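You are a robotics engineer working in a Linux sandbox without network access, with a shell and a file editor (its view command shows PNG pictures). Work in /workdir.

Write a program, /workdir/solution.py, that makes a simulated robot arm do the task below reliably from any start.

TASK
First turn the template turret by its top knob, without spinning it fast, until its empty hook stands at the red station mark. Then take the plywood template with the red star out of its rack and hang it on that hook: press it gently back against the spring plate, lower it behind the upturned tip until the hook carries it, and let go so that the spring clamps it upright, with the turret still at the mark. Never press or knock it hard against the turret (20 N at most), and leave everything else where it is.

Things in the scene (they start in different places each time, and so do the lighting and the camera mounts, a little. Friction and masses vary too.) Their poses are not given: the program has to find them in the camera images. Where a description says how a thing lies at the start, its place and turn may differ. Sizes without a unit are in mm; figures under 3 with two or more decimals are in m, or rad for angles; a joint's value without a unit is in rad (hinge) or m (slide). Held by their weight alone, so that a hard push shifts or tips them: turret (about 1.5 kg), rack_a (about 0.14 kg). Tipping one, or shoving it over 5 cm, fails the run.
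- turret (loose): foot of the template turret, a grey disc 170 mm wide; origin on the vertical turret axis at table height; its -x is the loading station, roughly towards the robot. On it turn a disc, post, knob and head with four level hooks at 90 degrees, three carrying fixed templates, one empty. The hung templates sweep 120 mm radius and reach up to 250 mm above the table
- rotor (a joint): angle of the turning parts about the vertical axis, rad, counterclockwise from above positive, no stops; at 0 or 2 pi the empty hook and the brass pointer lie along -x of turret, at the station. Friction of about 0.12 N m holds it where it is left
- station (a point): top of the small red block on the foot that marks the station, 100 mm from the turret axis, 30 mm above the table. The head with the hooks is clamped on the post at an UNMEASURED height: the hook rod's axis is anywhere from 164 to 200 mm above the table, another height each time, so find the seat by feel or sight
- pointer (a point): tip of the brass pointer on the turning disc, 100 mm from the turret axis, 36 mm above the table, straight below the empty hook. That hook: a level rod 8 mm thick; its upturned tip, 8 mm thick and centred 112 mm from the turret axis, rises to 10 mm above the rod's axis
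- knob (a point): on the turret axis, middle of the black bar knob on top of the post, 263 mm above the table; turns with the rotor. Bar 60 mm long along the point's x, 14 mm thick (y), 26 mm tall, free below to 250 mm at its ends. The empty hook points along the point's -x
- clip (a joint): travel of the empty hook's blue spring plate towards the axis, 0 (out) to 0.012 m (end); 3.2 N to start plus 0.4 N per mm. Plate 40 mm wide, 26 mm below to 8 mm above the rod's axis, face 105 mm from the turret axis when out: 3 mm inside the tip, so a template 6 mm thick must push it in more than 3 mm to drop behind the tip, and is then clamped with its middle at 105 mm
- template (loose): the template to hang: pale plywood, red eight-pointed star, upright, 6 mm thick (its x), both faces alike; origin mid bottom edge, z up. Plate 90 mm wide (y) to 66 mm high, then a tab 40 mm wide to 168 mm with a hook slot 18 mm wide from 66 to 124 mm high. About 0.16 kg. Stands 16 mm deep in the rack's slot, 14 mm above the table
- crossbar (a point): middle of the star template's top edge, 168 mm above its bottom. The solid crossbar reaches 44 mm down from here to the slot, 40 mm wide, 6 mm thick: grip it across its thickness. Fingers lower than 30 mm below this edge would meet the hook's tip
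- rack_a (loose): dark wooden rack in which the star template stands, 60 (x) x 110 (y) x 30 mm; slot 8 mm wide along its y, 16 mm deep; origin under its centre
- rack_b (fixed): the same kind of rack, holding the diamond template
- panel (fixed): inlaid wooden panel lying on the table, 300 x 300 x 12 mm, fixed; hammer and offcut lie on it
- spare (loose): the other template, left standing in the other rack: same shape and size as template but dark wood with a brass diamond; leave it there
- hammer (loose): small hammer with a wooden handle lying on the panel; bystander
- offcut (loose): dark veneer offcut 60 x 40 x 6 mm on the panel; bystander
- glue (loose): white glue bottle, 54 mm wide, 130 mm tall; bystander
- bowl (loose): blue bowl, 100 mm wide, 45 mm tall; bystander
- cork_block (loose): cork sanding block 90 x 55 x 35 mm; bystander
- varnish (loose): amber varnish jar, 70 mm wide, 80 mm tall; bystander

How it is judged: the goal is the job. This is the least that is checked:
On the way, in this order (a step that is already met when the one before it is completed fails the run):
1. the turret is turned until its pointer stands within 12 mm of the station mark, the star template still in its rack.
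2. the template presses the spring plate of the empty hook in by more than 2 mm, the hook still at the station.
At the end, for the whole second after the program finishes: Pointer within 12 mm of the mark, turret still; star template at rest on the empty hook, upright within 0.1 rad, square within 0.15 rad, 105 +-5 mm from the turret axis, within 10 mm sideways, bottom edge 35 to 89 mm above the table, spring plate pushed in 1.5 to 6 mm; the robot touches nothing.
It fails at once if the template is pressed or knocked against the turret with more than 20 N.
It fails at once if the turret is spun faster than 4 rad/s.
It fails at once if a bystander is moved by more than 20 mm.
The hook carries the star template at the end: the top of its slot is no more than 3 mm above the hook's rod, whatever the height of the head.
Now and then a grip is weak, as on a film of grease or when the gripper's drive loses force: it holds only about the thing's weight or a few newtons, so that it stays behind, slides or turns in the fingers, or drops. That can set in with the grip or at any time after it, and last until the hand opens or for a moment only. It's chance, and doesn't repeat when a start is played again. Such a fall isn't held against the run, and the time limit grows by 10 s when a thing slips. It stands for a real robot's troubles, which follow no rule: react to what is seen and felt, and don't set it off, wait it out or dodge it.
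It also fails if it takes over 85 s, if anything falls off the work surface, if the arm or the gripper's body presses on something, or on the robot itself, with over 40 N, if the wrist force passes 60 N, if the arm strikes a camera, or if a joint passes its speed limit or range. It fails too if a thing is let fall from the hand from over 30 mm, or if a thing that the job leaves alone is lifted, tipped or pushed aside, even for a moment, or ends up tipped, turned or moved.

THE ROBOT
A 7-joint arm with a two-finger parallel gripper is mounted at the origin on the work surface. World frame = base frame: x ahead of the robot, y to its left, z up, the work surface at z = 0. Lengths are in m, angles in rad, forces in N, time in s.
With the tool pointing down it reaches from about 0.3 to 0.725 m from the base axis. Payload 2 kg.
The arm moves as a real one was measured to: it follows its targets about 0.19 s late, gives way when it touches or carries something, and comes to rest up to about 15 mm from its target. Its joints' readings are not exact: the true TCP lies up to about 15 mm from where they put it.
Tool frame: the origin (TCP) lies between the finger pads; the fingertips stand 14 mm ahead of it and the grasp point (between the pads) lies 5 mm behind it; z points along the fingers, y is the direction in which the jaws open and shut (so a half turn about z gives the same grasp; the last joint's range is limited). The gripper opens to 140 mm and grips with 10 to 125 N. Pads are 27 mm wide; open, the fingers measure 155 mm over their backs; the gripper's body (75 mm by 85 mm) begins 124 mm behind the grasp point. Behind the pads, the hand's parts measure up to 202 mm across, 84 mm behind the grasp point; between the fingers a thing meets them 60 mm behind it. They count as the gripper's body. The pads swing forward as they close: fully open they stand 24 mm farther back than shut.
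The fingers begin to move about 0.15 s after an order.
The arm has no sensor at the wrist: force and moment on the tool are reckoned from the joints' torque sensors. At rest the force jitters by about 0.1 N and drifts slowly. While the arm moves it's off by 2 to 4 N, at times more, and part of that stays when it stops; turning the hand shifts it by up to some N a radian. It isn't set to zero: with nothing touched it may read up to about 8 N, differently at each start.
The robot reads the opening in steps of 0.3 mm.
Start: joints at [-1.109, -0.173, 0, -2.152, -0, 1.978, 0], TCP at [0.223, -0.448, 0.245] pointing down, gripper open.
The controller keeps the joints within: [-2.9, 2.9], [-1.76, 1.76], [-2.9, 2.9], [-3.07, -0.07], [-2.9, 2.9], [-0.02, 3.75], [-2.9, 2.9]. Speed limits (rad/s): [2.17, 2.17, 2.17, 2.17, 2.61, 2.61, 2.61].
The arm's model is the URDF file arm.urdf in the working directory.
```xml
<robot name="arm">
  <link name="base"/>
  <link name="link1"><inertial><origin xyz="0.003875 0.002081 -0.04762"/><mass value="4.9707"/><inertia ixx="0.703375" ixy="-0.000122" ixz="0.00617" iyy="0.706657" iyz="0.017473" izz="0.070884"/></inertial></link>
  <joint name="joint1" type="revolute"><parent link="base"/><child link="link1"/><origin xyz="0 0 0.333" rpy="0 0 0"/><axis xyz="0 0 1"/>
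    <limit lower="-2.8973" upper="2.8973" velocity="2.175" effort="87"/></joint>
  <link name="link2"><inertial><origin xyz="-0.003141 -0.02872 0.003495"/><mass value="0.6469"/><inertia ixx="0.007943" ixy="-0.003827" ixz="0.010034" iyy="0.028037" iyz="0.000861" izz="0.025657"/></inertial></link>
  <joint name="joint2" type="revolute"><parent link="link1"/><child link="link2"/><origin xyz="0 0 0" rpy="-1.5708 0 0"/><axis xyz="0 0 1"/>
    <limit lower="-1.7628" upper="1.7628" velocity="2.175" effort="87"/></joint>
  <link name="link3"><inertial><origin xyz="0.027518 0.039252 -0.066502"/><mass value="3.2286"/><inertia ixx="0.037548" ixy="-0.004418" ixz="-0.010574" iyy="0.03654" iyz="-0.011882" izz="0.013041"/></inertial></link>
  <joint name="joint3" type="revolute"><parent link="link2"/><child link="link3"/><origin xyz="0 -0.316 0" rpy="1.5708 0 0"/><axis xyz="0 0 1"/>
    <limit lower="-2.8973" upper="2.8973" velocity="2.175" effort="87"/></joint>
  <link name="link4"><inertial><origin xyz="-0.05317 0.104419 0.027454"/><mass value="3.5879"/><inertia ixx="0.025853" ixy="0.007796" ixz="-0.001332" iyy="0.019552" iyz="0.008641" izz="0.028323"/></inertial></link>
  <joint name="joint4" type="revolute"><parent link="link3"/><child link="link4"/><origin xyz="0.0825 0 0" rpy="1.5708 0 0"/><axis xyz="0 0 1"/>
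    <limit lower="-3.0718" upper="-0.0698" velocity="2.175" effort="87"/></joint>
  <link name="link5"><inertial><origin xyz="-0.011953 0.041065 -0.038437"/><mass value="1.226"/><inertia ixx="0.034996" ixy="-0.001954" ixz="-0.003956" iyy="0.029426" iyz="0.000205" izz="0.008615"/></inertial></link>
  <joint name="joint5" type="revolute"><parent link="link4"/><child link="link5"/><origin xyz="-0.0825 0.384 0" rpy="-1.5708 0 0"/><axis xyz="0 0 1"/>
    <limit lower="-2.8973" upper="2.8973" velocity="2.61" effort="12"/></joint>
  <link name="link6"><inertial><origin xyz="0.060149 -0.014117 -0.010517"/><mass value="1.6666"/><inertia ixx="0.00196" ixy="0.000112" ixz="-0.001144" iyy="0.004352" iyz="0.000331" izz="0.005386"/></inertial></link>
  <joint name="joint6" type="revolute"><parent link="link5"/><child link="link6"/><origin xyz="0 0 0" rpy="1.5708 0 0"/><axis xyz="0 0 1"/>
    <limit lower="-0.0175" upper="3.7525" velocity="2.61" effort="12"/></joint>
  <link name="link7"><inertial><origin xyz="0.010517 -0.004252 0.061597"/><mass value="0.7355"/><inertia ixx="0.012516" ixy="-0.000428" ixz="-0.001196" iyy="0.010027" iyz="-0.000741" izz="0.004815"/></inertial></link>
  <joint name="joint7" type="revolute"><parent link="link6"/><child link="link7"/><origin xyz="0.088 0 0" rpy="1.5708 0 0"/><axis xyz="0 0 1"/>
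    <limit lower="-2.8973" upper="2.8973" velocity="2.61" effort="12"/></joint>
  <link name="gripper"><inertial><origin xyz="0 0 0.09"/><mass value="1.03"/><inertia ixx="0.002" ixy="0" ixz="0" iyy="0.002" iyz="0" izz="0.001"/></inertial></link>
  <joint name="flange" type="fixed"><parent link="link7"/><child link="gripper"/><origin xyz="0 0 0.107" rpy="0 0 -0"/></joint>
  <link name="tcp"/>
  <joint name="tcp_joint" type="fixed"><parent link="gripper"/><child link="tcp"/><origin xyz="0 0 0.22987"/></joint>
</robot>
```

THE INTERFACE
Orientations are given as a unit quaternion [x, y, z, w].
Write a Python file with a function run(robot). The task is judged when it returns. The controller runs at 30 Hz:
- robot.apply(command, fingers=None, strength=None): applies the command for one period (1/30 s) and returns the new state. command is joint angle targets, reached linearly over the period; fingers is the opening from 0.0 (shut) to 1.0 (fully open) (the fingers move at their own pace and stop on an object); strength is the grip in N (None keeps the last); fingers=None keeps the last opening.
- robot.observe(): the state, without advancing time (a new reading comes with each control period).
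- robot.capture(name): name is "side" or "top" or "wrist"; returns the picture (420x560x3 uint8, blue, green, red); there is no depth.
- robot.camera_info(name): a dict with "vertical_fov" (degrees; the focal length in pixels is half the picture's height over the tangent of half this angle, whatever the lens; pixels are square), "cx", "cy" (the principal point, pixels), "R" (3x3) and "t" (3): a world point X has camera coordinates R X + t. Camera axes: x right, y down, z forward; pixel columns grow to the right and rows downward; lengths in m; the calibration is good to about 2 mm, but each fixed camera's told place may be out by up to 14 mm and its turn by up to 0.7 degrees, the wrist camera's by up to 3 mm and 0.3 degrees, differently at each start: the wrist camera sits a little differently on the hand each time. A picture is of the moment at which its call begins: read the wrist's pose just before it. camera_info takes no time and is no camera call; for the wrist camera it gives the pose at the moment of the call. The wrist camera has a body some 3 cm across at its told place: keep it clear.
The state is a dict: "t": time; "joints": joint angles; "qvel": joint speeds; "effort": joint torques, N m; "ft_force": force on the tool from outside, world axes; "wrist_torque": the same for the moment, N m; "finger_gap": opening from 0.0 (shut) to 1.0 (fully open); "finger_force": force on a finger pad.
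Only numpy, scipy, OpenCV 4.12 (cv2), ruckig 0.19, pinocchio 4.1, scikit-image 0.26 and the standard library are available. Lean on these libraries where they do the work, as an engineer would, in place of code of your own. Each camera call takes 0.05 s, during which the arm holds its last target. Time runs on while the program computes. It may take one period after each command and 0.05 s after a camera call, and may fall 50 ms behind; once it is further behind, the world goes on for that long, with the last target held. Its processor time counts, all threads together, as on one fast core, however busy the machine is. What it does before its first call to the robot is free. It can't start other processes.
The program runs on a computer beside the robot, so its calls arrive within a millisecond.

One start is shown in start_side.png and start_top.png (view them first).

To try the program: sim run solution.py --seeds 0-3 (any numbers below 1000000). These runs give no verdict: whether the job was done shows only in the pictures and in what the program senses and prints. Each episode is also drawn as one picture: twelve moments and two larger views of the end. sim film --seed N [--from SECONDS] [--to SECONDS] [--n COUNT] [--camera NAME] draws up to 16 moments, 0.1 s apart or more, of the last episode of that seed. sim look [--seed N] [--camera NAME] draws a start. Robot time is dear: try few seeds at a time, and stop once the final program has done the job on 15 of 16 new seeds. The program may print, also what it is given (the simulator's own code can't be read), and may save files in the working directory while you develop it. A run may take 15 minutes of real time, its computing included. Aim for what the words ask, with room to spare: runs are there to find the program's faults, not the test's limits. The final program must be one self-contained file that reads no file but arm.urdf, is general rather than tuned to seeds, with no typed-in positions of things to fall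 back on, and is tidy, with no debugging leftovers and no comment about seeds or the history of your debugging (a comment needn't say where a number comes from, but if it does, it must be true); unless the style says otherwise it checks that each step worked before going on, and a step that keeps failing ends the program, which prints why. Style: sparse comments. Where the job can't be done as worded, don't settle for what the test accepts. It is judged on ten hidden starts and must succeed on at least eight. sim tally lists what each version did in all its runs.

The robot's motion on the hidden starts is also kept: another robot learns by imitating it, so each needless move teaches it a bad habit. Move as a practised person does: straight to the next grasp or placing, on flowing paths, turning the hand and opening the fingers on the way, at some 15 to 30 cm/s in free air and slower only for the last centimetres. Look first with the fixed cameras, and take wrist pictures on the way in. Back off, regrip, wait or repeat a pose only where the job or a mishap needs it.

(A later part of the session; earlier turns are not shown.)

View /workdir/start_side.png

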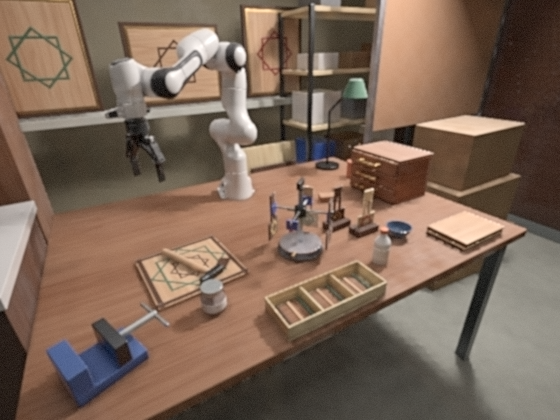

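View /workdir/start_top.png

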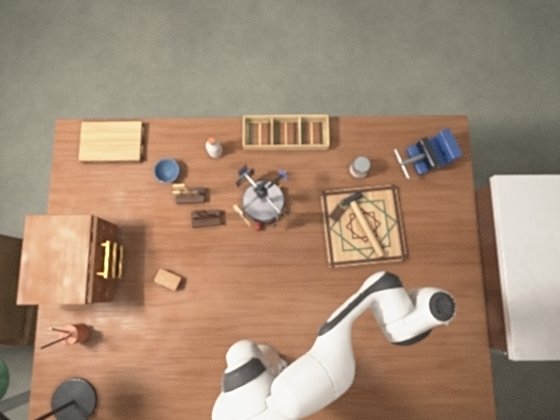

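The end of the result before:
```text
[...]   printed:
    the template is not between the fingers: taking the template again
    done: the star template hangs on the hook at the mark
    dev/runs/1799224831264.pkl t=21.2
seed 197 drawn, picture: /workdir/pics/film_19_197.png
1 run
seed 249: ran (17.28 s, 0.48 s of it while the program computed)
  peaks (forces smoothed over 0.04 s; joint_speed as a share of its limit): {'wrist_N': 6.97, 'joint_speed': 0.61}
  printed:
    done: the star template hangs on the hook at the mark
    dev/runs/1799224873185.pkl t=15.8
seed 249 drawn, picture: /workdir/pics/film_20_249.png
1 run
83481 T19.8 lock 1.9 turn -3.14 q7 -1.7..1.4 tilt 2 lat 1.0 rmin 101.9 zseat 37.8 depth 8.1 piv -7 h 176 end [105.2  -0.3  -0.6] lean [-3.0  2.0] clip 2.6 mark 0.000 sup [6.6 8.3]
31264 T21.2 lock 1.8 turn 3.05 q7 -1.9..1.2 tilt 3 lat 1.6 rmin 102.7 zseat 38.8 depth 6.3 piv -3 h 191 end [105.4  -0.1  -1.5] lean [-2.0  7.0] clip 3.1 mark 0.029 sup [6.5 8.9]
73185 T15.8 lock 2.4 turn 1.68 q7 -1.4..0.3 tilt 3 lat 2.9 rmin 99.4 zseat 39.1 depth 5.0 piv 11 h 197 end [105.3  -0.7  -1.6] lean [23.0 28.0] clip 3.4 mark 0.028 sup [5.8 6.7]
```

```bash
cd /workdir && python dev/an.py -3 3 20 4 | cut -c1-210
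```

View /workdir/dev/b.png

```text
 3.10 reach_knob/glide       ref [ 564.1 -119.1  264.0] -1.63 hook [  0.1  -2.3 101.5] beh [0.3 0.8 2.3] F [-3.2  0.1  0.3] gap 86.1 0
 3.28 reach_knob/glide       ref [ 563.9 -117.6  262.0] -1.63 hook [-0.4 -1.9 90.4] beh [ 0.6 -0.1  0.3] F [-3.0 -0.2  0.3] gap 86.1 0
 3.42 close/hold             ref [ 563.8 -116.4  262.0] -1.63 hook [-0.8 -0.0 87.6] beh [ 0.8 -1.0 -0.4] F [-2.7 -0.5 -0.0] gap 86.1 0
 3.55 close/hold             ref [ 563.8 -116.0  262.0] -1.62 hook [-0.9  0.5 87.4] beh [ 0.9 -1.0 -1.2] F [-2.6 -0.6 -0.1] gap 76.2 0
 3.68 close/hold             ref [ 563.7 -115.8  262.0] -1.62 hook [ 0.2  0.6 87.7] beh [-0.1 -0.8 -1.9] F [-2.3 -0.8  0.5] gap 58.4 35
 3.87 turn_once/glide        ref [ 563.7 -115.7  262.0] -1.61 hook [ 0.1  0.7 87.7] beh [-0.1 -0.7 -2.0] F [-2.1 -0.7  0.7] gap 58.4 35
 4.00 turn_once/glide        ref [ 563.7 -115.7  262.0] -1.54 hook [ 0.0  0.8 87.7] beh [-0.1 -0.8 -2.0] F [-2.0 -0.7  0.9] gap 58.4 35
 4.18 turn_once/glide        ref [ 563.7 -115.7  262.0] -1.33 hook [-0.0  0.8 87.7] beh [ 0.0 -0.9 -2.0] F [-2.3  0.4  1.5] gap 58.4 35
 4.32 turn_once/glide        ref [ 563.7 -115.7  262.0] -1.14 hook [-0.1  0.9 87.7] beh [ 0.1 -0.9 -2.0] F [-1.7 -0.4  2.7] gap 58.4 35
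 4.50 turn_once/glide        ref [ 563.7 -115.7  262.0] -0.89 hook [-0.1  1.0 87.2] beh [-0.1 -1.0 -2.1] F [-2.2  2.2 -0.7] gap 64.0 0
 4.63 turn_once/hold         ref [ 563.7 -115.7  262.0] -0.79 hook [-0.3  0.9 86.7] beh [ 0.2 -1.0 -1.1] F [-1.1  2.3 -1.6] gap 66.0 0
 4.82 turn_once/hold         ref [ 563.7 -115.7  262.0] -0.79 hook [-0.2  0.8 86.8] beh [ 0.2 -1.0 -1.1] F [ 0.4  4.8 -1.1] gap 66.0 0
 5.00 open/hold              ref [ 563.7 -115.7  262.0] -0.79 hook [-0.2  0.7 86.8] beh [ 0.2 -1.0 -1.1] F [ 0.0  4.5 -1.1] gap 66.0 0
 5.23 turn_turret/glide      ref [ 563.7 -115.7  262.0] -0.79 hook [ 0.1  0.9 86.9] beh [ 0.1 -1.0 -1.1] F [ 0.1  4.7 -1.1] gap 90.1 0
 5.37 turn_turret/glide      ref [ 563.7 -115.7  262.0] -0.81 hook [ 0.1  0.8 86.7] beh [ 0.0 -1.0 -1.1] F [ 0.6  4.6 -1.2] gap 90.1 0
 5.55 turn_turret/glide      ref [ 563.7 -115.7  262.0] -0.96 hook [-0.1  0.8 85.9] beh [ 0.1 -0.9 -0.2] F [ 0.6  4.8 -0.7] gap 90.1 0
 5.68 turn_turret/glide      ref [ 563.6 -115.7  262.0] -1.10 hook [-0.2  0.6 85.8] beh [ 0.2 -0.7 -0.0] F [ 1.1  3.2 -0.1] gap 90.1 0
 5.87 turn_turret/glide      ref [ 563.6 -115.7  262.0] -1.16 hook [-0.1  0.8 85.8] beh [ 0.2 -0.7 -0.0] F [-0.6  2.7 -1.7] gap 90.1 0
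 6.00 close/hold             ref [ 563.6 -115.7  262.0] -1.16 hook [ 0.0  1.0 85.8] beh [ 0.0 -0.8 -0.0] F [-2.6  3.1 -0.5] gap 90.1 0
 6.13 close/hold             ref [ 563.6 -115.7  262.0] -1.16 hook [-0.0  1.0 85.9] beh [ 0.0 -0.9 -0.1] F [-2.6  2.7 -0.4] gap 87.8 0
 6.27 close/hold             ref [ 563.6 -115.7  262.0] -1.16 hook [ 0.2  0.9 86.2] beh [ 0.0 -0.9 -0.1] F [-3.6  3.3 -9.7] gap 58.7 33
 6.45 turn_once/glide        ref [ 563.6 -115.7  262.0] -1.15 hook [ 0.2  1.0 86.1] beh [-0.1 -0.9 -0.3] F [-3.3  4.1  0.4] gap 58.7 34
 6.58 turn_once/glide        ref [ 563.6 -115.7  262.0] -1.10 hook [ 0.2  1.0 86.1] beh [-0.1 -0.9 -0.4] F [-3.2  4.1  0.4] gap 58.7 34
 6.77 turn_once/glide        ref [ 563.6 -115.8  262.0] -0.91 hook [ 0.3  1.1 86.1] beh [-0.1 -0.9 -0.4] F [-2.4  3.4  0.9] gap 58.7 34
 6.90 turn_once/glide        ref [ 563.6 -115.8  262.0] -0.72 hook [ 0.2  1.1 86.1] beh [-0.1 -0.9 -0.4] F [-2.6  5.0  1.3] gap 58.7 34
 7.08 turn_once/glide        ref [ 563.6 -115.8  262.0] -0.47 hook [ 0.2  1.0 86.1] beh [-0.2 -0.9 -0.4] F [1.3 6.1 0.9] gap 58.7 34
 7.22 turn_once/glide        ref [ 563.6 -115.8  262.0] -0.28 hook [ 0.1  1.0 86.1] beh [-0.1 -0.9 -0.4] F [0.6 5.2 2.3] gap 58.7 34
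 7.40 turn_once/glide        ref [ 563.7 -115.8  262.0] -0.02 hook [ 0.1  1.0 86.1] beh [-0.3 -0.8 -0.4] F [4.5 2.6 1.1] gap 58.7 34
 7.53 turn_once/glide        ref [ 563.8 -115.8  262.0] 0.16 hook [-0.1  0.9 86.0] beh [-0.1 -0.8 -0.4] F [3.9 5.3 0.8] gap 58.7 34
 7.72 turn_once/glide        ref [ 563.9 -115.8  262.0] 0.42 hook [ 0.0  1.0 86.0] beh [-0.2 -0.8 -0.3] F [8.5 4.0 0.7] gap 58.7 34
 7.85 turn_once/glide        ref [ 563.9 -115.8  262.0] 0.61 hook [-0.1  1.1 86.0] beh [-0.0 -0.9 -0.3] F [10.3  2.6  0.7] gap 58.7 34
 8.03 turn_once/glide        ref [ 563.9 -115.8  262.0] 0.86 hook [ 0.2  0.9 86.0] beh [-0.3 -1.0 -0.3] F [ 9.9 -3.0 -0.7] gap 58.7 34
 8.17 turn_once/glide        ref [ 563.9 -115.8  262.0] 1.05 hook [ 0.0  0.9 86.0] beh [-0.1 -1.1 -0.3] F [11.4 -3.2 -1.6] gap 58.7 34
 8.35 turn_once/glide        ref [ 563.8 -115.8  262.0] 1.30 hook [ 0.1  0.8 86.0] beh [-0.4 -0.9 -0.3] F [ 8.7 -6.4 -2.8] gap 58.7 34
 8.48 turn_once/glide        ref [ 563.8 -115.8  262.0] 1.44 hook [ 0.1  0.8 86.0] beh [-0.2 -0.9 -0.3] F [10.8 -6.6 -2.6] gap 58.7 34
 8.67 turn_once/glide        ref [ 563.7 -115.7  262.0] 1.52 hook [ 0.2  0.7 86.0] beh [-0.5 -0.8 -0.3] F [  8.3 -11.9  -2.1] gap 58.7 34
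 8.80 turn_once/hold         ref [ 563.6 -115.7  262.0] 1.52 hook [ 0.2  0.8 86.0] beh [-0.4 -0.8 -0.3] F [  8.0 -11.1  -1.4] gap 58.7 34
 8.98 turn_once/hold         ref [ 563.5 -115.7  262.0] 1.52 hook [ 0.1  0.7 85.9] beh [-0.5 -0.7 -0.3] F [  6.0 -12.1  -1.7] gap 58.7 34
 9.12 turn_once/hold         ref [ 563.4 -115.7  262.0] 1.52 hook [ 0.2  0.8 85.9] beh [-0.4 -0.7 -0.2] F [  6.0 -12.0  -1.6] gap 58.7 34
 9.30 open/hold              ref [ 563.4 -115.6  262.0] 1.52 hook [ 0.1  0.8 85.9] beh [-0.3 -0.8 -0.2] F [  6.0 -12.0  -1.4] gap 58.7 34
 9.48 open/hold              ref [ 563.4 -115.6  262.0] 1.52 hook [ 0.1  0.8 85.6] beh [-0.3 -0.8 -0.0] F [  9.6 -12.0  -1.5] gap 72.6 0
 9.67 reach_template/glide   ref [ 563.4 -115.6  262.6] 1.52 hook [ 0.1  0.7 85.6] beh [-0.4 -0.8  0.1] F [  8.8 -12.0  -0.9] gap 90.1 0
 9.85 reach_template/glide   ref [ 563.4 -115.6  278.2] 1.52 hook [-0.7 -0.3 86.6] beh [ 0.0 -0.0  0.6] F [ 10.0 -11.6  -2.5] gap 90.1 0
10.03 reach_template/glide   ref [ 563.4 -115.3  305.5] 1.52 hook [ -1.7  -0.6 100.7] beh [1.3 0.6 1.9] F [ 10.2 -11.5  -5.3] gap 90.1 0
10.17 reach_template/glide   ref [563.5 -96.7 318.5] 1.52 hook [ -2.1  -0.9 120.3] beh [ 1.5  0.5 -0.1] F [ 9.2 -9.7 -2.9] gap 87.8 0
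10.35 reach_template/glide   ref [563.7 -56.9 323.3] 1.53 hook [ -1.3 -16.2 139.3] beh [ 1.4 -0.8 -2.2] F [ 8.9 -7.4 -2.3] gap 42.6 0
10.53 reach_template/glide   ref [564.0  -5.6 322.4] 1.53 hook [ -0.0 -59.8 144.9] beh [ 1.6  2.5 -0.3] F [  9.8 -10.2  -2.8] gap 34.0 0
10.72 reach_template/glide   ref [564.5  45.5 318.4] 1.54 hook [   4.6 -112.4  144.2] beh [1.1 5.9 1.0] F [  6.9 -10.8  -2.1] gap 34.0 0
10.90 reach_template/glide   ref [565.4  96.6 312.9] 1.54 hook [   7.8 -160.6  141.5] beh [0.5 4.4 0.7] F [ 7.2 -8.9 -0.8] gap 34.0 0
11.03 reach_template/glide   ref [566.3 140.8 307.2] 1.55 hook [   9.9 -196.9  137.9] beh [-0.0  3.4  0.2] F [ 8.0 -9.8 -2.2] gap 34.0 0
11.22 reach_template/glide   ref [567.2 185.0 300.9] 1.55 hook [  12.6 -247.7  131.6] beh [-0.3  3.4  0.5] F [ 8.9 -8.9 -2.0] gap 34.0 0
11.40 reach_template/glide   ref [568.0 235.8 292.4] 1.55 hook [  14.8 -298.5  124.6] beh [-0.1  3.4  0.6] F [ 7.8 -8.6 -3.0] gap 34.0 0
11.58 reach_template/glide   ref [568.5 286.2 282.1] 1.56 hook [  17.0 -348.4  116.7] beh [-0.3  2.6  0.2] F [  8.0 -10.4  -1.0] gap 34.0 0
11.77 reach_template/glide   ref [566.9 334.9 268.7] 1.58 hook [  20.6 -400.8  106.9] beh [-0.0  2.1 -0.1] F [ 9.1 -9.6 -1.8] gap 34.0 0
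11.90 reach_template/glide   ref [562.7 373.2 252.1] 1.62 hook [  22.4 -435.2   97.6] beh [ 0.5  2.4 -0.2] F [  6.6 -10.1  -1.0] gap 34.0 0
12.08 reach_template/glide   ref [561.3 395.8 230.8] 1.62 hook [  29.7 -481.1   79.5] beh [0.2 3.1 0.2] F [  8.2 -10.2  -1.2] gap 34.0 0
12.27 reach_template/glide   ref [560.8 397.4 205.2] 1.62 hook [  34.3 -509.3   55.5] beh [-0.0  3.4  0.9] F [  8.7 -10.6   1.0] gap 34.0 0
12.45 reach_template/glide   ref [560.5 397.4 189.2] 1.62 hook [  34.3 -513.7   31.1] beh [1.3 1.3 1.1] F [  7.1 -11.4   0.8] gap 34.0 0
12.63 reach_template/glide   ref [560.3 397.5 175.5] 1.62 hook [  35.3 -512.6   14.7] beh [ 0.9 -1.1  0.5] F [  8.3 -10.4   1.8] gap 34.0 0
12.77 reach_template/glide   ref [560.1 397.7 172.1] 1.62 hook [  36.1 -512.9    5.3] beh [ 0.3 -1.2 -0.6] F [  8.8 -10.3   0.2] gap 34.0 0
12.95 close/hold             ref [560.1 397.7 172.1] 1.62 hook [  36.9 -513.8   -1.9] beh [-0.3 -0.4 -0.6] F [ 10.4 -11.6   0.3] gap 34.0 0
13.08 close/hold             ref [560.1 397.8 172.2] 1.62 hook [  37.2 -514.1   -2.7] beh [-0.5 -0.0 -1.0] F [ 10.1 -11.9   0.7] gap 31.7 0
13.22 close/hold             ref [560.0 397.8 172.2] 1.62 hook [  36.9 -514.2   -2.4] beh [-0.5  0.0 -1.3] F [ 10.3 -12.1   0.8] gap 3.3 58
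13.40 press/glide            ref [560.0 397.8 173.3] 1.62 hook [  37.0 -514.3   -2.5] beh [-0.3  0.2 -1.6] F [ 10.2 -11.5   1.0] gap 3.3 58
13.53 press/glide            ref [560.0 397.8 184.2] 1.62 hook [  36.9 -514.4   -2.4] beh [-0.2  0.3 -1.3] F [ 10.3 -11.6  -1.5] gap 3.3 58
13.72 press/glide            ref [560.0 397.8 203.7] 1.62 hook [  36.5 -515.2    3.7] beh [0.1 1.0 2.0] F [  9.7 -10.7  -5.5] gap 3.3 58
13.90 press/glide            ref [550.2 399.3 230.8] 1.62 hook [  36.2 -515.6   24.7] beh [0.4 1.3 2.3] F [  9.3 -12.4  -4.6] gap 3.3 58
14.08 press/glide            ref [511.2 405.4 244.1] 1.62 hook [  47.3 -516.9   51.5] beh [ 1.8  1.4 -0.2] F [ 8.7 -9.7 -3.1] gap 3.3 58
14.27 press/glide            ref [473.5 407.3 245.0] 1.62 hook [  83.2 -522.2   66.5] beh [ 0.7  2.8 -1.6] F [  6.0 -14.1  -3.4] gap 3.3 58
14.40 press/glide            ref [447.9 384.6 244.2] 1.61 hook [ 113.5 -523.5   68.2] beh [-3.1  4.3 -0.5] F [  7.0 -13.5  -5.0] gap 3.3 58
14.58 press/glide            ref [429.9 344.9 242.9] 1.60 hook [ 142.9 -502.1   67.4] beh [-3.4  4.1  1.2] F [  9.1 -14.0  -5.3] gap 3.3 58
14.77 press/glide            ref [417.2 295.2 241.3] 1.59 hook [ 159.5 -455.5   67.2] beh [-0.4 -0.5  0.7] F [  8.8 -14.9  -2.6] gap 3.3 58
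14.95 press/glide            ref [408.8 244.5 239.9] 1.58 hook [ 170.0 -404.1   66.2] beh [ 0.4 -3.0 -0.1] F [  8.6 -12.6  -2.8] gap 3.3 58
15.13 press/glide            ref [403.0 193.5 238.4] 1.57 hook [ 176.7 -354.4   64.1] beh [-0.1 -2.1  0.1] F [  8.3 -16.2  -2.6] gap 3.3 58
15.27 press/glide            ref [399.3 149.3 237.1] 1.56 hook [ 179.2 -317.5   62.7] beh [-0.3 -1.9  0.5] F [  8.4 -14.7  -1.8] gap 3.3 58
15.45 press/glide            ref [396.4 105.0 235.9] 1.55 hook [ 180.2 -266.0   61.0] beh [ 0.3 -2.3  0.6] F [  9.3 -13.2  -3.1] gap 3.3 58
15.63 press/glide            ref [394.0  53.2 234.4] 1.54 hook [ 180.5 -215.1   59.2] beh [ 1.0 -2.3  0.6] F [  8.5 -13.5  -2.1] gap 3.3 58
15.82 press/glide            ref [393.3   1.5 233.0] 1.53 hook [ 180.1 -163.7   57.7] beh [ 0.8 -1.8  0.6] F [  7.5 -12.4  -3.1] gap 3.3 58
16.00 press/glide            ref [395.8 -50.0 231.6] 1.52 hook [ 177.9 -112.9   56.4] beh [ 0.8 -1.7  0.6] F [  7.2 -14.4  -4.1] gap 3.3 58
16.13 press/glide            ref [403.4 -90.5 230.6] 1.51 hook [175.5 -75.8  55.2] beh [-0.5 -2.0  0.7] F [  9.3 -14.6  -2.8] gap 3.3 58
16.32 press/glide            ref [ 418.2 -110.2  230.1] 1.51 hook [165.2 -29.1  53.9] beh [-0.3 -2.6  0.8] F [  9.5 -11.6  -2.1] gap 3.3 58
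16.50 press/glide            ref [ 437.4 -111.9  230.0] 1.51 hook [147.7  -4.7  53.4] beh [ 1.1 -2.1  0.9] F [  9.0 -10.7  -2.8] gap 3.3 58
16.68 press/glide            ref [ 445.6 -112.5  229.7] 1.51 hook [129.9  -1.6  53.0] beh [2.2 0.8 0.9] F [  7.8 -12.1  -3.0] gap 3.3 58
16.87 press/glide            ref [ 453.0 -113.0  229.4] 1.51 hook [121.2  -1.0  52.6] beh [1.1 1.2 1.0] F [  7.9 -11.2  -2.5] gap 3.3 58
17.00 press/glide            ref [ 459.3 -113.4  229.2] 1.51 hook [116.4  -0.6  52.7] beh [0.0 1.0 0.8] F [  8.7 -12.0  -3.1] gap 3.3 58
17.18 press/glide            ref [ 464.1 -113.8  228.9] 1.51 hook [109.0  -0.9  53.0] beh [-0.4  1.2  0.3] F [ 10.7 -12.1  -4.9] gap 3.3 58
17.37 press/hold             ref [ 464.8 -113.9  228.8] 1.51 hook [102.5  -0.9  53.2] beh [ 1.1  1.0 -0.4] F [ 13.4 -12.7  -2.5] gap 3.3 59
17.55 lower/glide            ref [ 464.9 -113.9  226.7] 1.51 hook [101.9  -0.9  53.1] beh [ 0.1  1.0 -0.6] F [ 13.8 -12.8  -2.0] gap 3.3 59
17.73 lower/glide            ref [ 464.9 -113.9  221.8] 1.51 hook [102.6  -1.0  51.2] beh [-0.8  1.0 -1.1] F [ 12.2 -11.8  -0.0] gap 3.3 59
17.87 lower/glide            ref [ 464.9 -113.9  219.4] 1.51 hook [102.7  -0.9  47.1] beh [-1.2  0.9 -0.2] F [ 12.0 -11.8   0.7] gap 3.3 59
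18.05 lower/glide            ref [ 465.0 -113.9  217.2] 1.51 hook [102.5  -0.9  42.8] beh [-1.0  0.8  1.1] F [ 12.4 -12.5   0.4] gap 3.3 59
18.23 lower/glide            ref [ 465.0 -113.9  214.6] 1.51 hook [102.3  -0.8  41.2] beh [-0.9  0.8  0.2] F [ 12.6 -12.8   0.2] gap 3.3 59
18.42 lower/glide            ref [ 465.0 -113.9  212.1] 1.51 hook [102.2  -0.7  39.3] beh [-0.8  0.7 -0.7] F [ 12.9 -12.8   0.5] gap 3.3 59
18.60 lower/glide            ref [ 465.0 -113.9  209.5] 1.51 hook [102.1  -0.6  38.1] beh [-0.7  0.5 -1.5] F [ 13.7 -13.0   3.7] gap 3.3 59
18.73 let_go/hold            ref [ 463.9 -114.0  211.6] 1.51 hook [102.1  -0.6  38.0] beh [-0.7  0.5 -3.4] F [ 13.6 -13.0   5.8] gap 3.3 59
18.87 open/hold              ref [ 463.3 -114.1  213.0] 1.51 hook [103.7  -0.8  38.0] beh [-1.3  0.7 -3.7] F [  8.9 -11.6  -1.1] gap 3.3 58
19.00 open/hold              ref [ 463.3 -114.1  213.0] 1.51 hook [105.0  -0.7  38.0] beh [-2.2  0.7 -2.2] F [  8.8 -12.1  -3.5] gap 5.6 13
19.18 hang_once/glide        ref [ 463.3 -114.1  214.1] 1.51 hook [104.6   0.2  37.8] beh [-2.1  0.8 -1.2] F [  6.6 -13.4  -2.6] gap 28.0 0
19.32 hang_once/glide        ref [ 463.3 -114.1  228.0] 1.51 hook [102.2   0.3  38.3] beh [ 0.3  0.5 -1.0] F [  7.3 -12.8  -3.5] gap 28.0 0
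19.50 hang_once/glide        ref [ 463.3 -114.1  256.7] 1.51 hook [100.7   0.3  47.3] beh [2.0 0.6 2.4] F [  6.6 -12.3  -5.8] gap 28.0 0
19.68 hang_once/glide        ref [ 463.3 -114.1  272.3] 1.51 hook [100.5   0.4  76.3] beh [1.9 0.8 1.0] F [  7.8 -11.3  -1.7] gap 28.0 0
 3.17 tu0.58               ax [ 563.7 -115.6  176.3   -0.1] [ 0.0 -0.0] rot 6.230 mk 3.084/0.39 tem [567.4 400.4 182.0] [-0.0 -0.0 -0.0] mnt [-0.4 -1.9  2.3]
 3.75 tu0.57               ax [ 563.6 -115.6  176.3   -0.1] [-0.8 -0.4] rot 6.228 mk 3.084/0.41 tem [567.3 400.6 182.0] [0.0 0.0 0.0] mnt [-0.4 -1.9  2.3]
 4.07 tu0.58               ax [ 563.6 -115.6  176.3   -0.1] [-0.9 -1.6] rot 6.243 mk 3.085/0.42 tem [567.2 400.6 182.0] [0.0 0.0 0.0] mnt [-0.4 -1.9  2.4]
 4.38 tu0.61               ax [ 563.6 -115.8  176.4   -0.1] [-0.4 -1.1] rot 6.531 mk 3.085/0.42 tem [567.0 400.4 182.0] [0.0 0.0 0.0] mnt [-0.4 -1.9  2.5]
 4.70 tu0.64               ax [ 563.7 -115.5  176.3   -0.1] [-0.6  0.1] rot 6.695 mk 3.087/0.42 tem [567.2 400.5 182.0] [-0.0 -0.0 -0.0] mnt [-0.5 -1.9  2.4]
 4.92 tu0.63               ax [ 563.7 -115.3  176.3   -0.1] [-0.6  0.9] rot 6.696 mk 3.087/0.42 tem [567.3 400.6 182.0] [-0.0 -0.0 -0.0] mnt [-0.5 -1.9  2.4]
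 5.10 tu0.63               ax [ 563.8 -115.3  176.3   -0.1] [ 0.4 -0.7] rot 6.697 mk 3.088/0.42 tem [567.3 400.6 182.0] [-0.0 -0.0 -0.0] mnt [-0.5 -1.9  2.4]
 5.15 tu0.63               ax [ 563.6 -115.7  176.3   -0.1] [ 0.0 -0.1] rot 6.697 mk 3.089/0.43 tem [567.2 400.2 182.0] [-0.0 -0.0 -0.0] mnt [-0.6 -2.0  2.3]
 5.47 tu0.63               ax [ 563.6 -115.7  176.2   -0.1] [ 0.1 -0.1] rot 6.696 mk 3.089/0.43 tem [567.1 400.2 182.0] [-0.0 -0.0 -0.0] mnt [-0.6 -2.0  2.3]
 5.78 tu0.65               ax [ 563.6 -115.8  176.3   -0.1] [ 0.1 -0.1] rot 6.696 mk 3.089/0.43 tem [567.1 400.1 182.0] [0.0 0.0 0.0] mnt [-0.6 -2.0  2.2]
 6.37 tu0.65               ax [ 563.6 -115.9  176.3   -0.1] [0.0 0.0] rot 6.696 mk 3.090/0.43 tem [567.1 400.1 182.0] [0.0 0.0 0.0] mnt [-0.6 -2.0  2.2]
 6.68 tu0.66               ax [ 563.5 -116.0  176.3   -0.1] [-0.1  0.2] rot 6.711 mk 3.090/0.43 tem [567.1 400.1 182.0] [0.0 0.0 0.0] mnt [-0.6 -2.0  2.2]
 7.00 tu0.67               ax [ 563.6 -115.9  176.3   -0.1] [0.3 0.1] rot 6.999 mk 3.090/0.43 tem [567.1 400.0 182.0] [0.0 0.0 0.0] mnt [-0.6 -2.0  2.3]
 7.32 tu0.71               ax [ 563.9 -115.8  176.3   -0.1] [ 0.7 -0.1] rot 7.439 mk 3.090/0.43 tem [567.0 400.0 182.0] [0.0 0.0 0.0] mnt [-0.6 -2.1  2.4]
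 7.63 tu0.66               ax [ 564.0 -115.8  176.3   -0.1] [ 0.3 -0.3] rot 7.882 mk 3.089/0.43 tem [567.0 399.9 182.0] [0.0 0.0 0.0] mnt [-0.6 -2.1  2.4]
 7.95 tu0.69               ax [ 563.8 -115.8  176.3   -0.1] [-0.1 -0.0] rot 8.323 mk 3.088/0.43 tem [567.0 399.9 182.0] [0.0 0.0 0.0] mnt [-0.6 -2.1  2.4]
 8.27 tu0.68               ax [ 563.7 -115.7  176.3   -0.1] [-0.4 -0.4] rot 8.765 mk 3.087/0.43 tem [567.0 399.9 182.0] [0.0 0.0 0.0] mnt [-0.6 -2.1  2.5]
 8.58 tu0.64               ax [ 563.6 -115.7  176.3   -0.1] [-0.6 -1.4] rot 9.187 mk 3.086/0.44 tem [567.0 400.0 182.0] [0.0 0.0 0.0] mnt [-0.6 -2.1  2.5]
 8.90 tu0.62               ax [ 563.3 -115.6  176.3   -0.1] [-0.2 -0.9] rot 9.354 mk 3.086/0.43 tem [567.0 399.9 182.0] [0.0 0.0 0.0] mnt [-0.5 -2.1  2.5]
 9.22 tu0.62               ax [ 563.2 -115.6  176.4   -0.1] [-0.2 -0.7] rot 9.359 mk 3.086/0.43 tem [566.9 399.9 182.0] [0.0 0.0 0.0] mnt [-0.5 -2.0  2.5]
 9.40 tu0.62               ax [ 563.1 -115.7  176.4   -0.1] [-0.2 -0.2] rot 9.361 mk 3.085/0.42 tem [566.9 399.9 182.0] [0.0 0.0 0.0] mnt [-0.5 -2.0  2.6]
 9.52 tu0.63               ax [ 563.0 -115.7  176.4   -0.1] [-0.0 -0.1] rot 9.360 mk 3.085/0.42 tem [566.8 400.0 182.0] [0.0 0.0 0.0] mnt [-0.5 -2.0  2.6]
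 9.73 tu0.63               ax [ 562.9 -115.7  176.4   -0.1] [-0.0 -0.1] rot 9.361 mk 3.085/0.41 tem [566.8 400.0 182.0] [0.0 0.0 0.0] mnt [-0.5 -2.0  2.6]
 9.95 tu0.62               ax [ 562.9 -115.7  176.4   -0.1] [-0.0 -0.1] rot 9.361 mk 3.085/0.41 tem [566.8 400.0 182.0] [0.0 0.0 0.0] mnt [-0.5 -2.0  2.6]
10.17 tu0.64               ax [ 562.7 -116.1  176.4   -0.1] [-0.0 -0.1] rot 9.361 mk 3.084/0.41 tem [566.5 399.8 182.0] [0.0 0.0 0.0] mnt [-0.5 -2.0  2.9]
10.38 tu0.61               ax [ 562.6 -116.2  176.4   -0.1] [-0.0 -0.1] rot 9.364 mk 3.084/0.40 tem [566.2 400.3 182.0] [0.0 0.0 0.0] mnt [-0.5 -2.0  3.2]
10.60 tu0.64               ax [ 565.1 -116.7  176.4   -0.1] [ 0.0 -0.2] rot 9.366 mk 3.085/0.40 tem [568.1 399.7 182.0] [0.0 0.0 0.0] mnt [-0.5 -2.0  3.6]
10.82 tu0.60               ax [ 566.1 -115.7  176.3   -0.1] [ 0.1 -0.2] rot 9.369 mk 3.085/0.40 tem [568.9 400.6 182.0] [-0.0 -0.0 -0.0] mnt [-0.5 -2.0  3.7]
11.03 tu0.65               ax [ 566.4 -115.4  176.3   -0.1] [ 0.1 -0.2] rot 9.369 mk 3.085/0.39 tem [569.2 400.8 182.0] [-0.0 -0.0 -0.0] mnt [-0.5 -2.0  3.8]
11.25 tu0.45               ax [ 566.5 -115.2  176.3   -0.1] [ 0.1 -0.2] rot 9.369 mk 3.084/0.39 tem [569.3 400.9 182.0] [-0.0 -0.0 -0.0] mnt [-0.5 -2.0  3.8]
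11.47 te-0.34              ax [ 566.5 -115.2  176.3   -0.1] [ 0.1 -0.2] rot 9.369 mk 3.084/0.39 tem [569.3 400.9 182.0] [-0.0 -0.0 -0.0] mnt [-0.5 -2.0  3.8]
11.68 te0.64               ax [ 565.9 -118.6  176.3   -0.1] [ 0.0 -0.3] rot 9.363 mk 3.084/0.39 tem [560.3 396.9 182.0] [ 0.0  4.0 77.0] mnt [-0.5 -2.0  3.9]
11.90 te0.83               ax [ 566.0 -118.3  176.3   -0.1] [ 0.1 -0.2] rot 9.364 mk 3.084/0.39 tem [560.5 397.2 182.0] [-0.0  1.0 51.0] mnt [-0.5 -2.0  3.9]
12.12 te0.84               ax [ 566.0 -118.0  176.3   -0.1] [ 0.1 -0.2] rot 9.365 mk 3.084/0.39 tem [560.4 397.4 182.1] [-0.0  0.0 49.0] mnt [-0.5 -2.0  3.9]
12.33 te0.85               ax [ 566.1 -117.9  176.3   -0.1] [ 0.1 -0.2] rot 9.365 mk 3.084/0.39 tem [560.3 397.5 182.1] [-0.0  0.0 50.0] mnt [-0.5 -2.0  3.9]
12.55 te0.84               ax [ 566.2 -117.6  176.3   -0.1] [ 0.1 -0.2] rot 9.366 mk 3.084/0.39 tem [560.1 397.9 182.1] [-1.0  0.0 52.0] mnt [-0.5 -2.0  3.8]
12.77 te0.77               ax [ 566.3 -117.6  176.3   -0.1] [ 0.1 -0.2] rot 9.366 mk 3.084/0.39 tem [560.1 397.9 182.2] [-1.0  0.0 53.0] mnt [-0.5 -2.0  3.8]
13.32 te0.83               ax [ 566.3 -117.6  176.3   -0.1] [ 0.1 -0.2] rot 9.366 mk 3.084/0.39 tem [0.2 0.2 8.4] [   -5.0    -0.0 -1570.0] mnt [-0.5 -2.0  3.8]
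13.53 te0.69               ax [ 566.3 -117.6  176.3   -0.1] [ 0.1 -0.2] rot 9.366 mk 3.084/0.39 tem [0.3 0.6 7.8] [   -6.0    -2.0 -1566.0] mnt [-0.5 -2.0  3.8]
13.75 te0.70               ax [ 566.3 -117.6  176.3   -0.1] [ 0.1 -0.2] rot 9.366 mk 3.084/0.39 tem [0.3 0.7 7.7] [   -6.0    -3.0 -1565.0] mnt [-0.5 -2.0  3.8]
13.97 te0.71               ax [ 566.3 -117.6  176.3   -0.1] [ 0.1 -0.2] rot 9.366 mk 3.084/0.39 tem [0.4 0.8 7.6] [   -6.0    -3.0 -1564.0] mnt [-0.5 -2.0  3.8]
14.18 te0.73               ax [ 566.3 -117.6  176.3   -0.1] [ 0.1 -0.2] rot 9.366 mk 3.084/0.39 tem [0.4 0.9 7.8] [   -5.0    -4.0 -1564.0] mnt [-0.5 -2.0  3.8]
14.40 te0.74               ax [ 566.3 -117.6  176.3   -0.1] [ 0.1 -0.2] rot 9.366 mk 3.084/0.39 tem [0.4 0.9 7.8] [   -4.0    -4.0 -1563.0] mnt [-0.5 -2.0  3.8]
14.62 te0.68               ax [ 566.3 -117.6  176.3   -0.1] [ 0.1 -0.2] rot 9.366 mk 3.084/0.39 tem [0.4 0.9 7.7] [   -4.0    -4.0 -1563.0] mnt [-0.5 -2.0  3.8]
14.83 te0.53               ax [ 566.3 -117.6  176.3   -0.1] [ 0.1 -0.2] rot 9.366 mk 3.084/0.39 tem [0.4 1.0 7.5] [   -5.0    -5.0 -1563.0] mnt [-0.5 -2.0  3.8]
15.05 te0.55               ax [ 566.3 -117.6  176.3   -0.1] [ 0.1 -0.2] rot 9.366 mk 3.084/0.39 tem [0.4 1.0 7.4] [   -4.0    -5.0 -1563.0] mnt [-0.5 -2.0  3.8]
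15.27 te0.53               ax [ 566.3 -117.6  176.3   -0.1] [ 0.1 -0.2] rot 9.366 mk 3.084/0.39 tem [0.5 1.0 7.1] [   -5.0    -5.0 -1563.0] mnt [-0.5 -2.0  3.8]
15.48 tu0.43 te0.57        ax [ 566.0 -118.7  176.3   -0.1] [ 0.1 -0.2] rot 9.364 mk 3.084/0.39 tem [0.6 1.0 6.9] [   -6.0    -5.0 -1563.0] mnt [-0.5 -2.0  3.8]
15.70 tu0.56 te0.63        ax [ 566.1 -119.0  176.3   -0.1] [ 0.1 -0.2] rot 9.363 mk 3.083/0.40 tem [0.8 1.0 6.5] [   -9.0    -5.0 -1563.0] mnt [-0.5 -2.0  3.9]
15.92 tu0.52 te0.71        ax [ 566.1 -119.4  176.3   -0.1] [ 0.1 -0.2] rot 9.362 mk 3.083/0.40 tem [0.8 1.0 6.2] [   -8.0    -6.0 -1562.0] mnt [-0.6 -2.0  3.9]
16.13 tu0.53 te0.77        ax [ 566.1 -119.3  176.3   -0.1] [ 0.1 -0.2] rot 9.362 mk 3.083/0.40 tem [0.8 1.0 6.2] [   -9.0    -6.0 -1562.0] mnt [-0.6 -2.0  3.9]
16.35 tu0.54 te0.78        ax [ 566.2 -119.5  176.3   -0.1] [ 0.1 -0.2] rot 9.362 mk 3.083/0.40 tem [0.8 1.0 6.4] [   -8.0    -6.0 -1563.0] mnt [-0.6 -2.0  4.0]
16.57 tu0.65 te0.75        ax [ 566.2 -119.7  176.3   -0.1] [ 0.1 -0.2] rot 9.362 mk 3.083/0.40 tem [0.8 1.1 6.9] [   -9.0    -6.0 -1563.0] mnt [-0.6 -2.0  4.0]
16.78 tu0.65 te0.75        ax [ 566.2 -119.8  176.3   -0.1] [ 0.1 -0.2] rot 9.362 mk 3.083/0.40 tem [0.7 1.1 7.3] [   -8.0    -6.0 -1563.0] mnt [-0.6 -2.0  4.1]
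17.00 tu0.64 te0.75        ax [ 566.2 -119.9  176.3   -0.1] [-0.2 -0.9] rot 9.362 mk 3.083/0.39 tem [0.6 1.1 7.5] [   -8.0    -6.0 -1563.0] mnt [-0.6 -2.0  4.1]
17.22 tu0.68 te0.75        ax [ 566.2 -119.9  176.3    0.4] [-0.5  0.3] rot 9.363 mk 3.082/0.39 tem [0.5 1.1 7.5] [   -6.0     3.0 -1563.0] mnt [-0.6 -2.0  4.1]
17.43 tu0.67 te0.75        ax [ 566.2 -120.0  176.3    5.1] [-0.2  0.5] rot 9.364 mk 3.082/0.39 tem [0.5 1.1 7.9] [   -5.0     4.0 -1563.0] mnt [-0.6 -2.0  4.2]
17.65 tu0.66 te0.75        ax [ 566.2 -120.0  176.3    5.1] [-0.7 -0.4] rot 9.364 mk 3.082/0.39 tem [0.4 1.1 8.1] [   -6.0     4.0 -1563.0] mnt [-0.6 -1.9  4.2]
17.87 tu0.66 te0.75        ax [ 566.2 -120.1  176.3    4.2] [-0.4 -0.3] rot 9.364 mk 3.082/0.39 tem [0.5 1.1 7.5] [   -6.0     4.0 -1563.0] mnt [-0.6 -1.9  4.2]
18.08 tu0.65 te0.77        ax [ 566.2 -120.2  176.3    4.7] [-0.6 -0.1] rot 9.364 mk 3.082/0.39 tem [0.5 1.1 7.8] [   -7.0     3.0 -1563.0] mnt [-0.6 -1.9  4.3]
18.30 tu0.64 te0.76        ax [ 566.2 -120.2  176.3    5.0] [-0.5 -0.2] rot 9.364 mk 3.081/0.39 tem [0.5 1.1 7.9] [   -7.0     3.0 -1563.0] mnt [-0.6 -1.9  4.3]
18.52 tu0.67 te0.76        ax [ 566.2 -120.2  176.3    5.3] [-0.4 -0.5] rot 9.364 mk 3.081/0.39 tem [0.5 1.1 8.1] [   -7.0     3.0 -1563.0] mnt [-0.6 -1.9  4.3]
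19.10 tu0.62 te0.77        ax [ 565.9 -119.1  176.3    2.7] [-0.0 -0.0] rot 9.364 mk 3.081/0.39 tem [ 461.2 -112.3  223.3] [ -3.0  -1.0 -89.0] mnt [-0.6 -1.9  4.3]
19.32 tu0.63 te0.74        ax [ 566.0 -119.1  176.3    2.7] [-0.1 -0.0] rot 9.364 mk 3.081/0.39 tem [ 461.2 -112.3  223.6] [ -3.0   0.0 -88.0] mnt [-0.6 -1.9  4.3]
19.53 tu0.64 te0.79        ax [ 566.1 -119.2  176.3    2.7] [-0.1 -0.1] rot 9.364 mk 3.081/0.38 tem [ 461.2 -112.4  223.6] [ -3.0   1.0 -85.0] mnt [-0.6 -1.9  4.3]
19.75 tu0.66 te0.83        ax [ 566.1 -119.3  176.3    2.6] [-0.1 -0.0] rot 9.363 mk 3.080/0.38 tem [ 461.2 -112.4  223.7] [ -3.0   2.0 -83.0] mnt [-0.6 -1.9  4.6]
```

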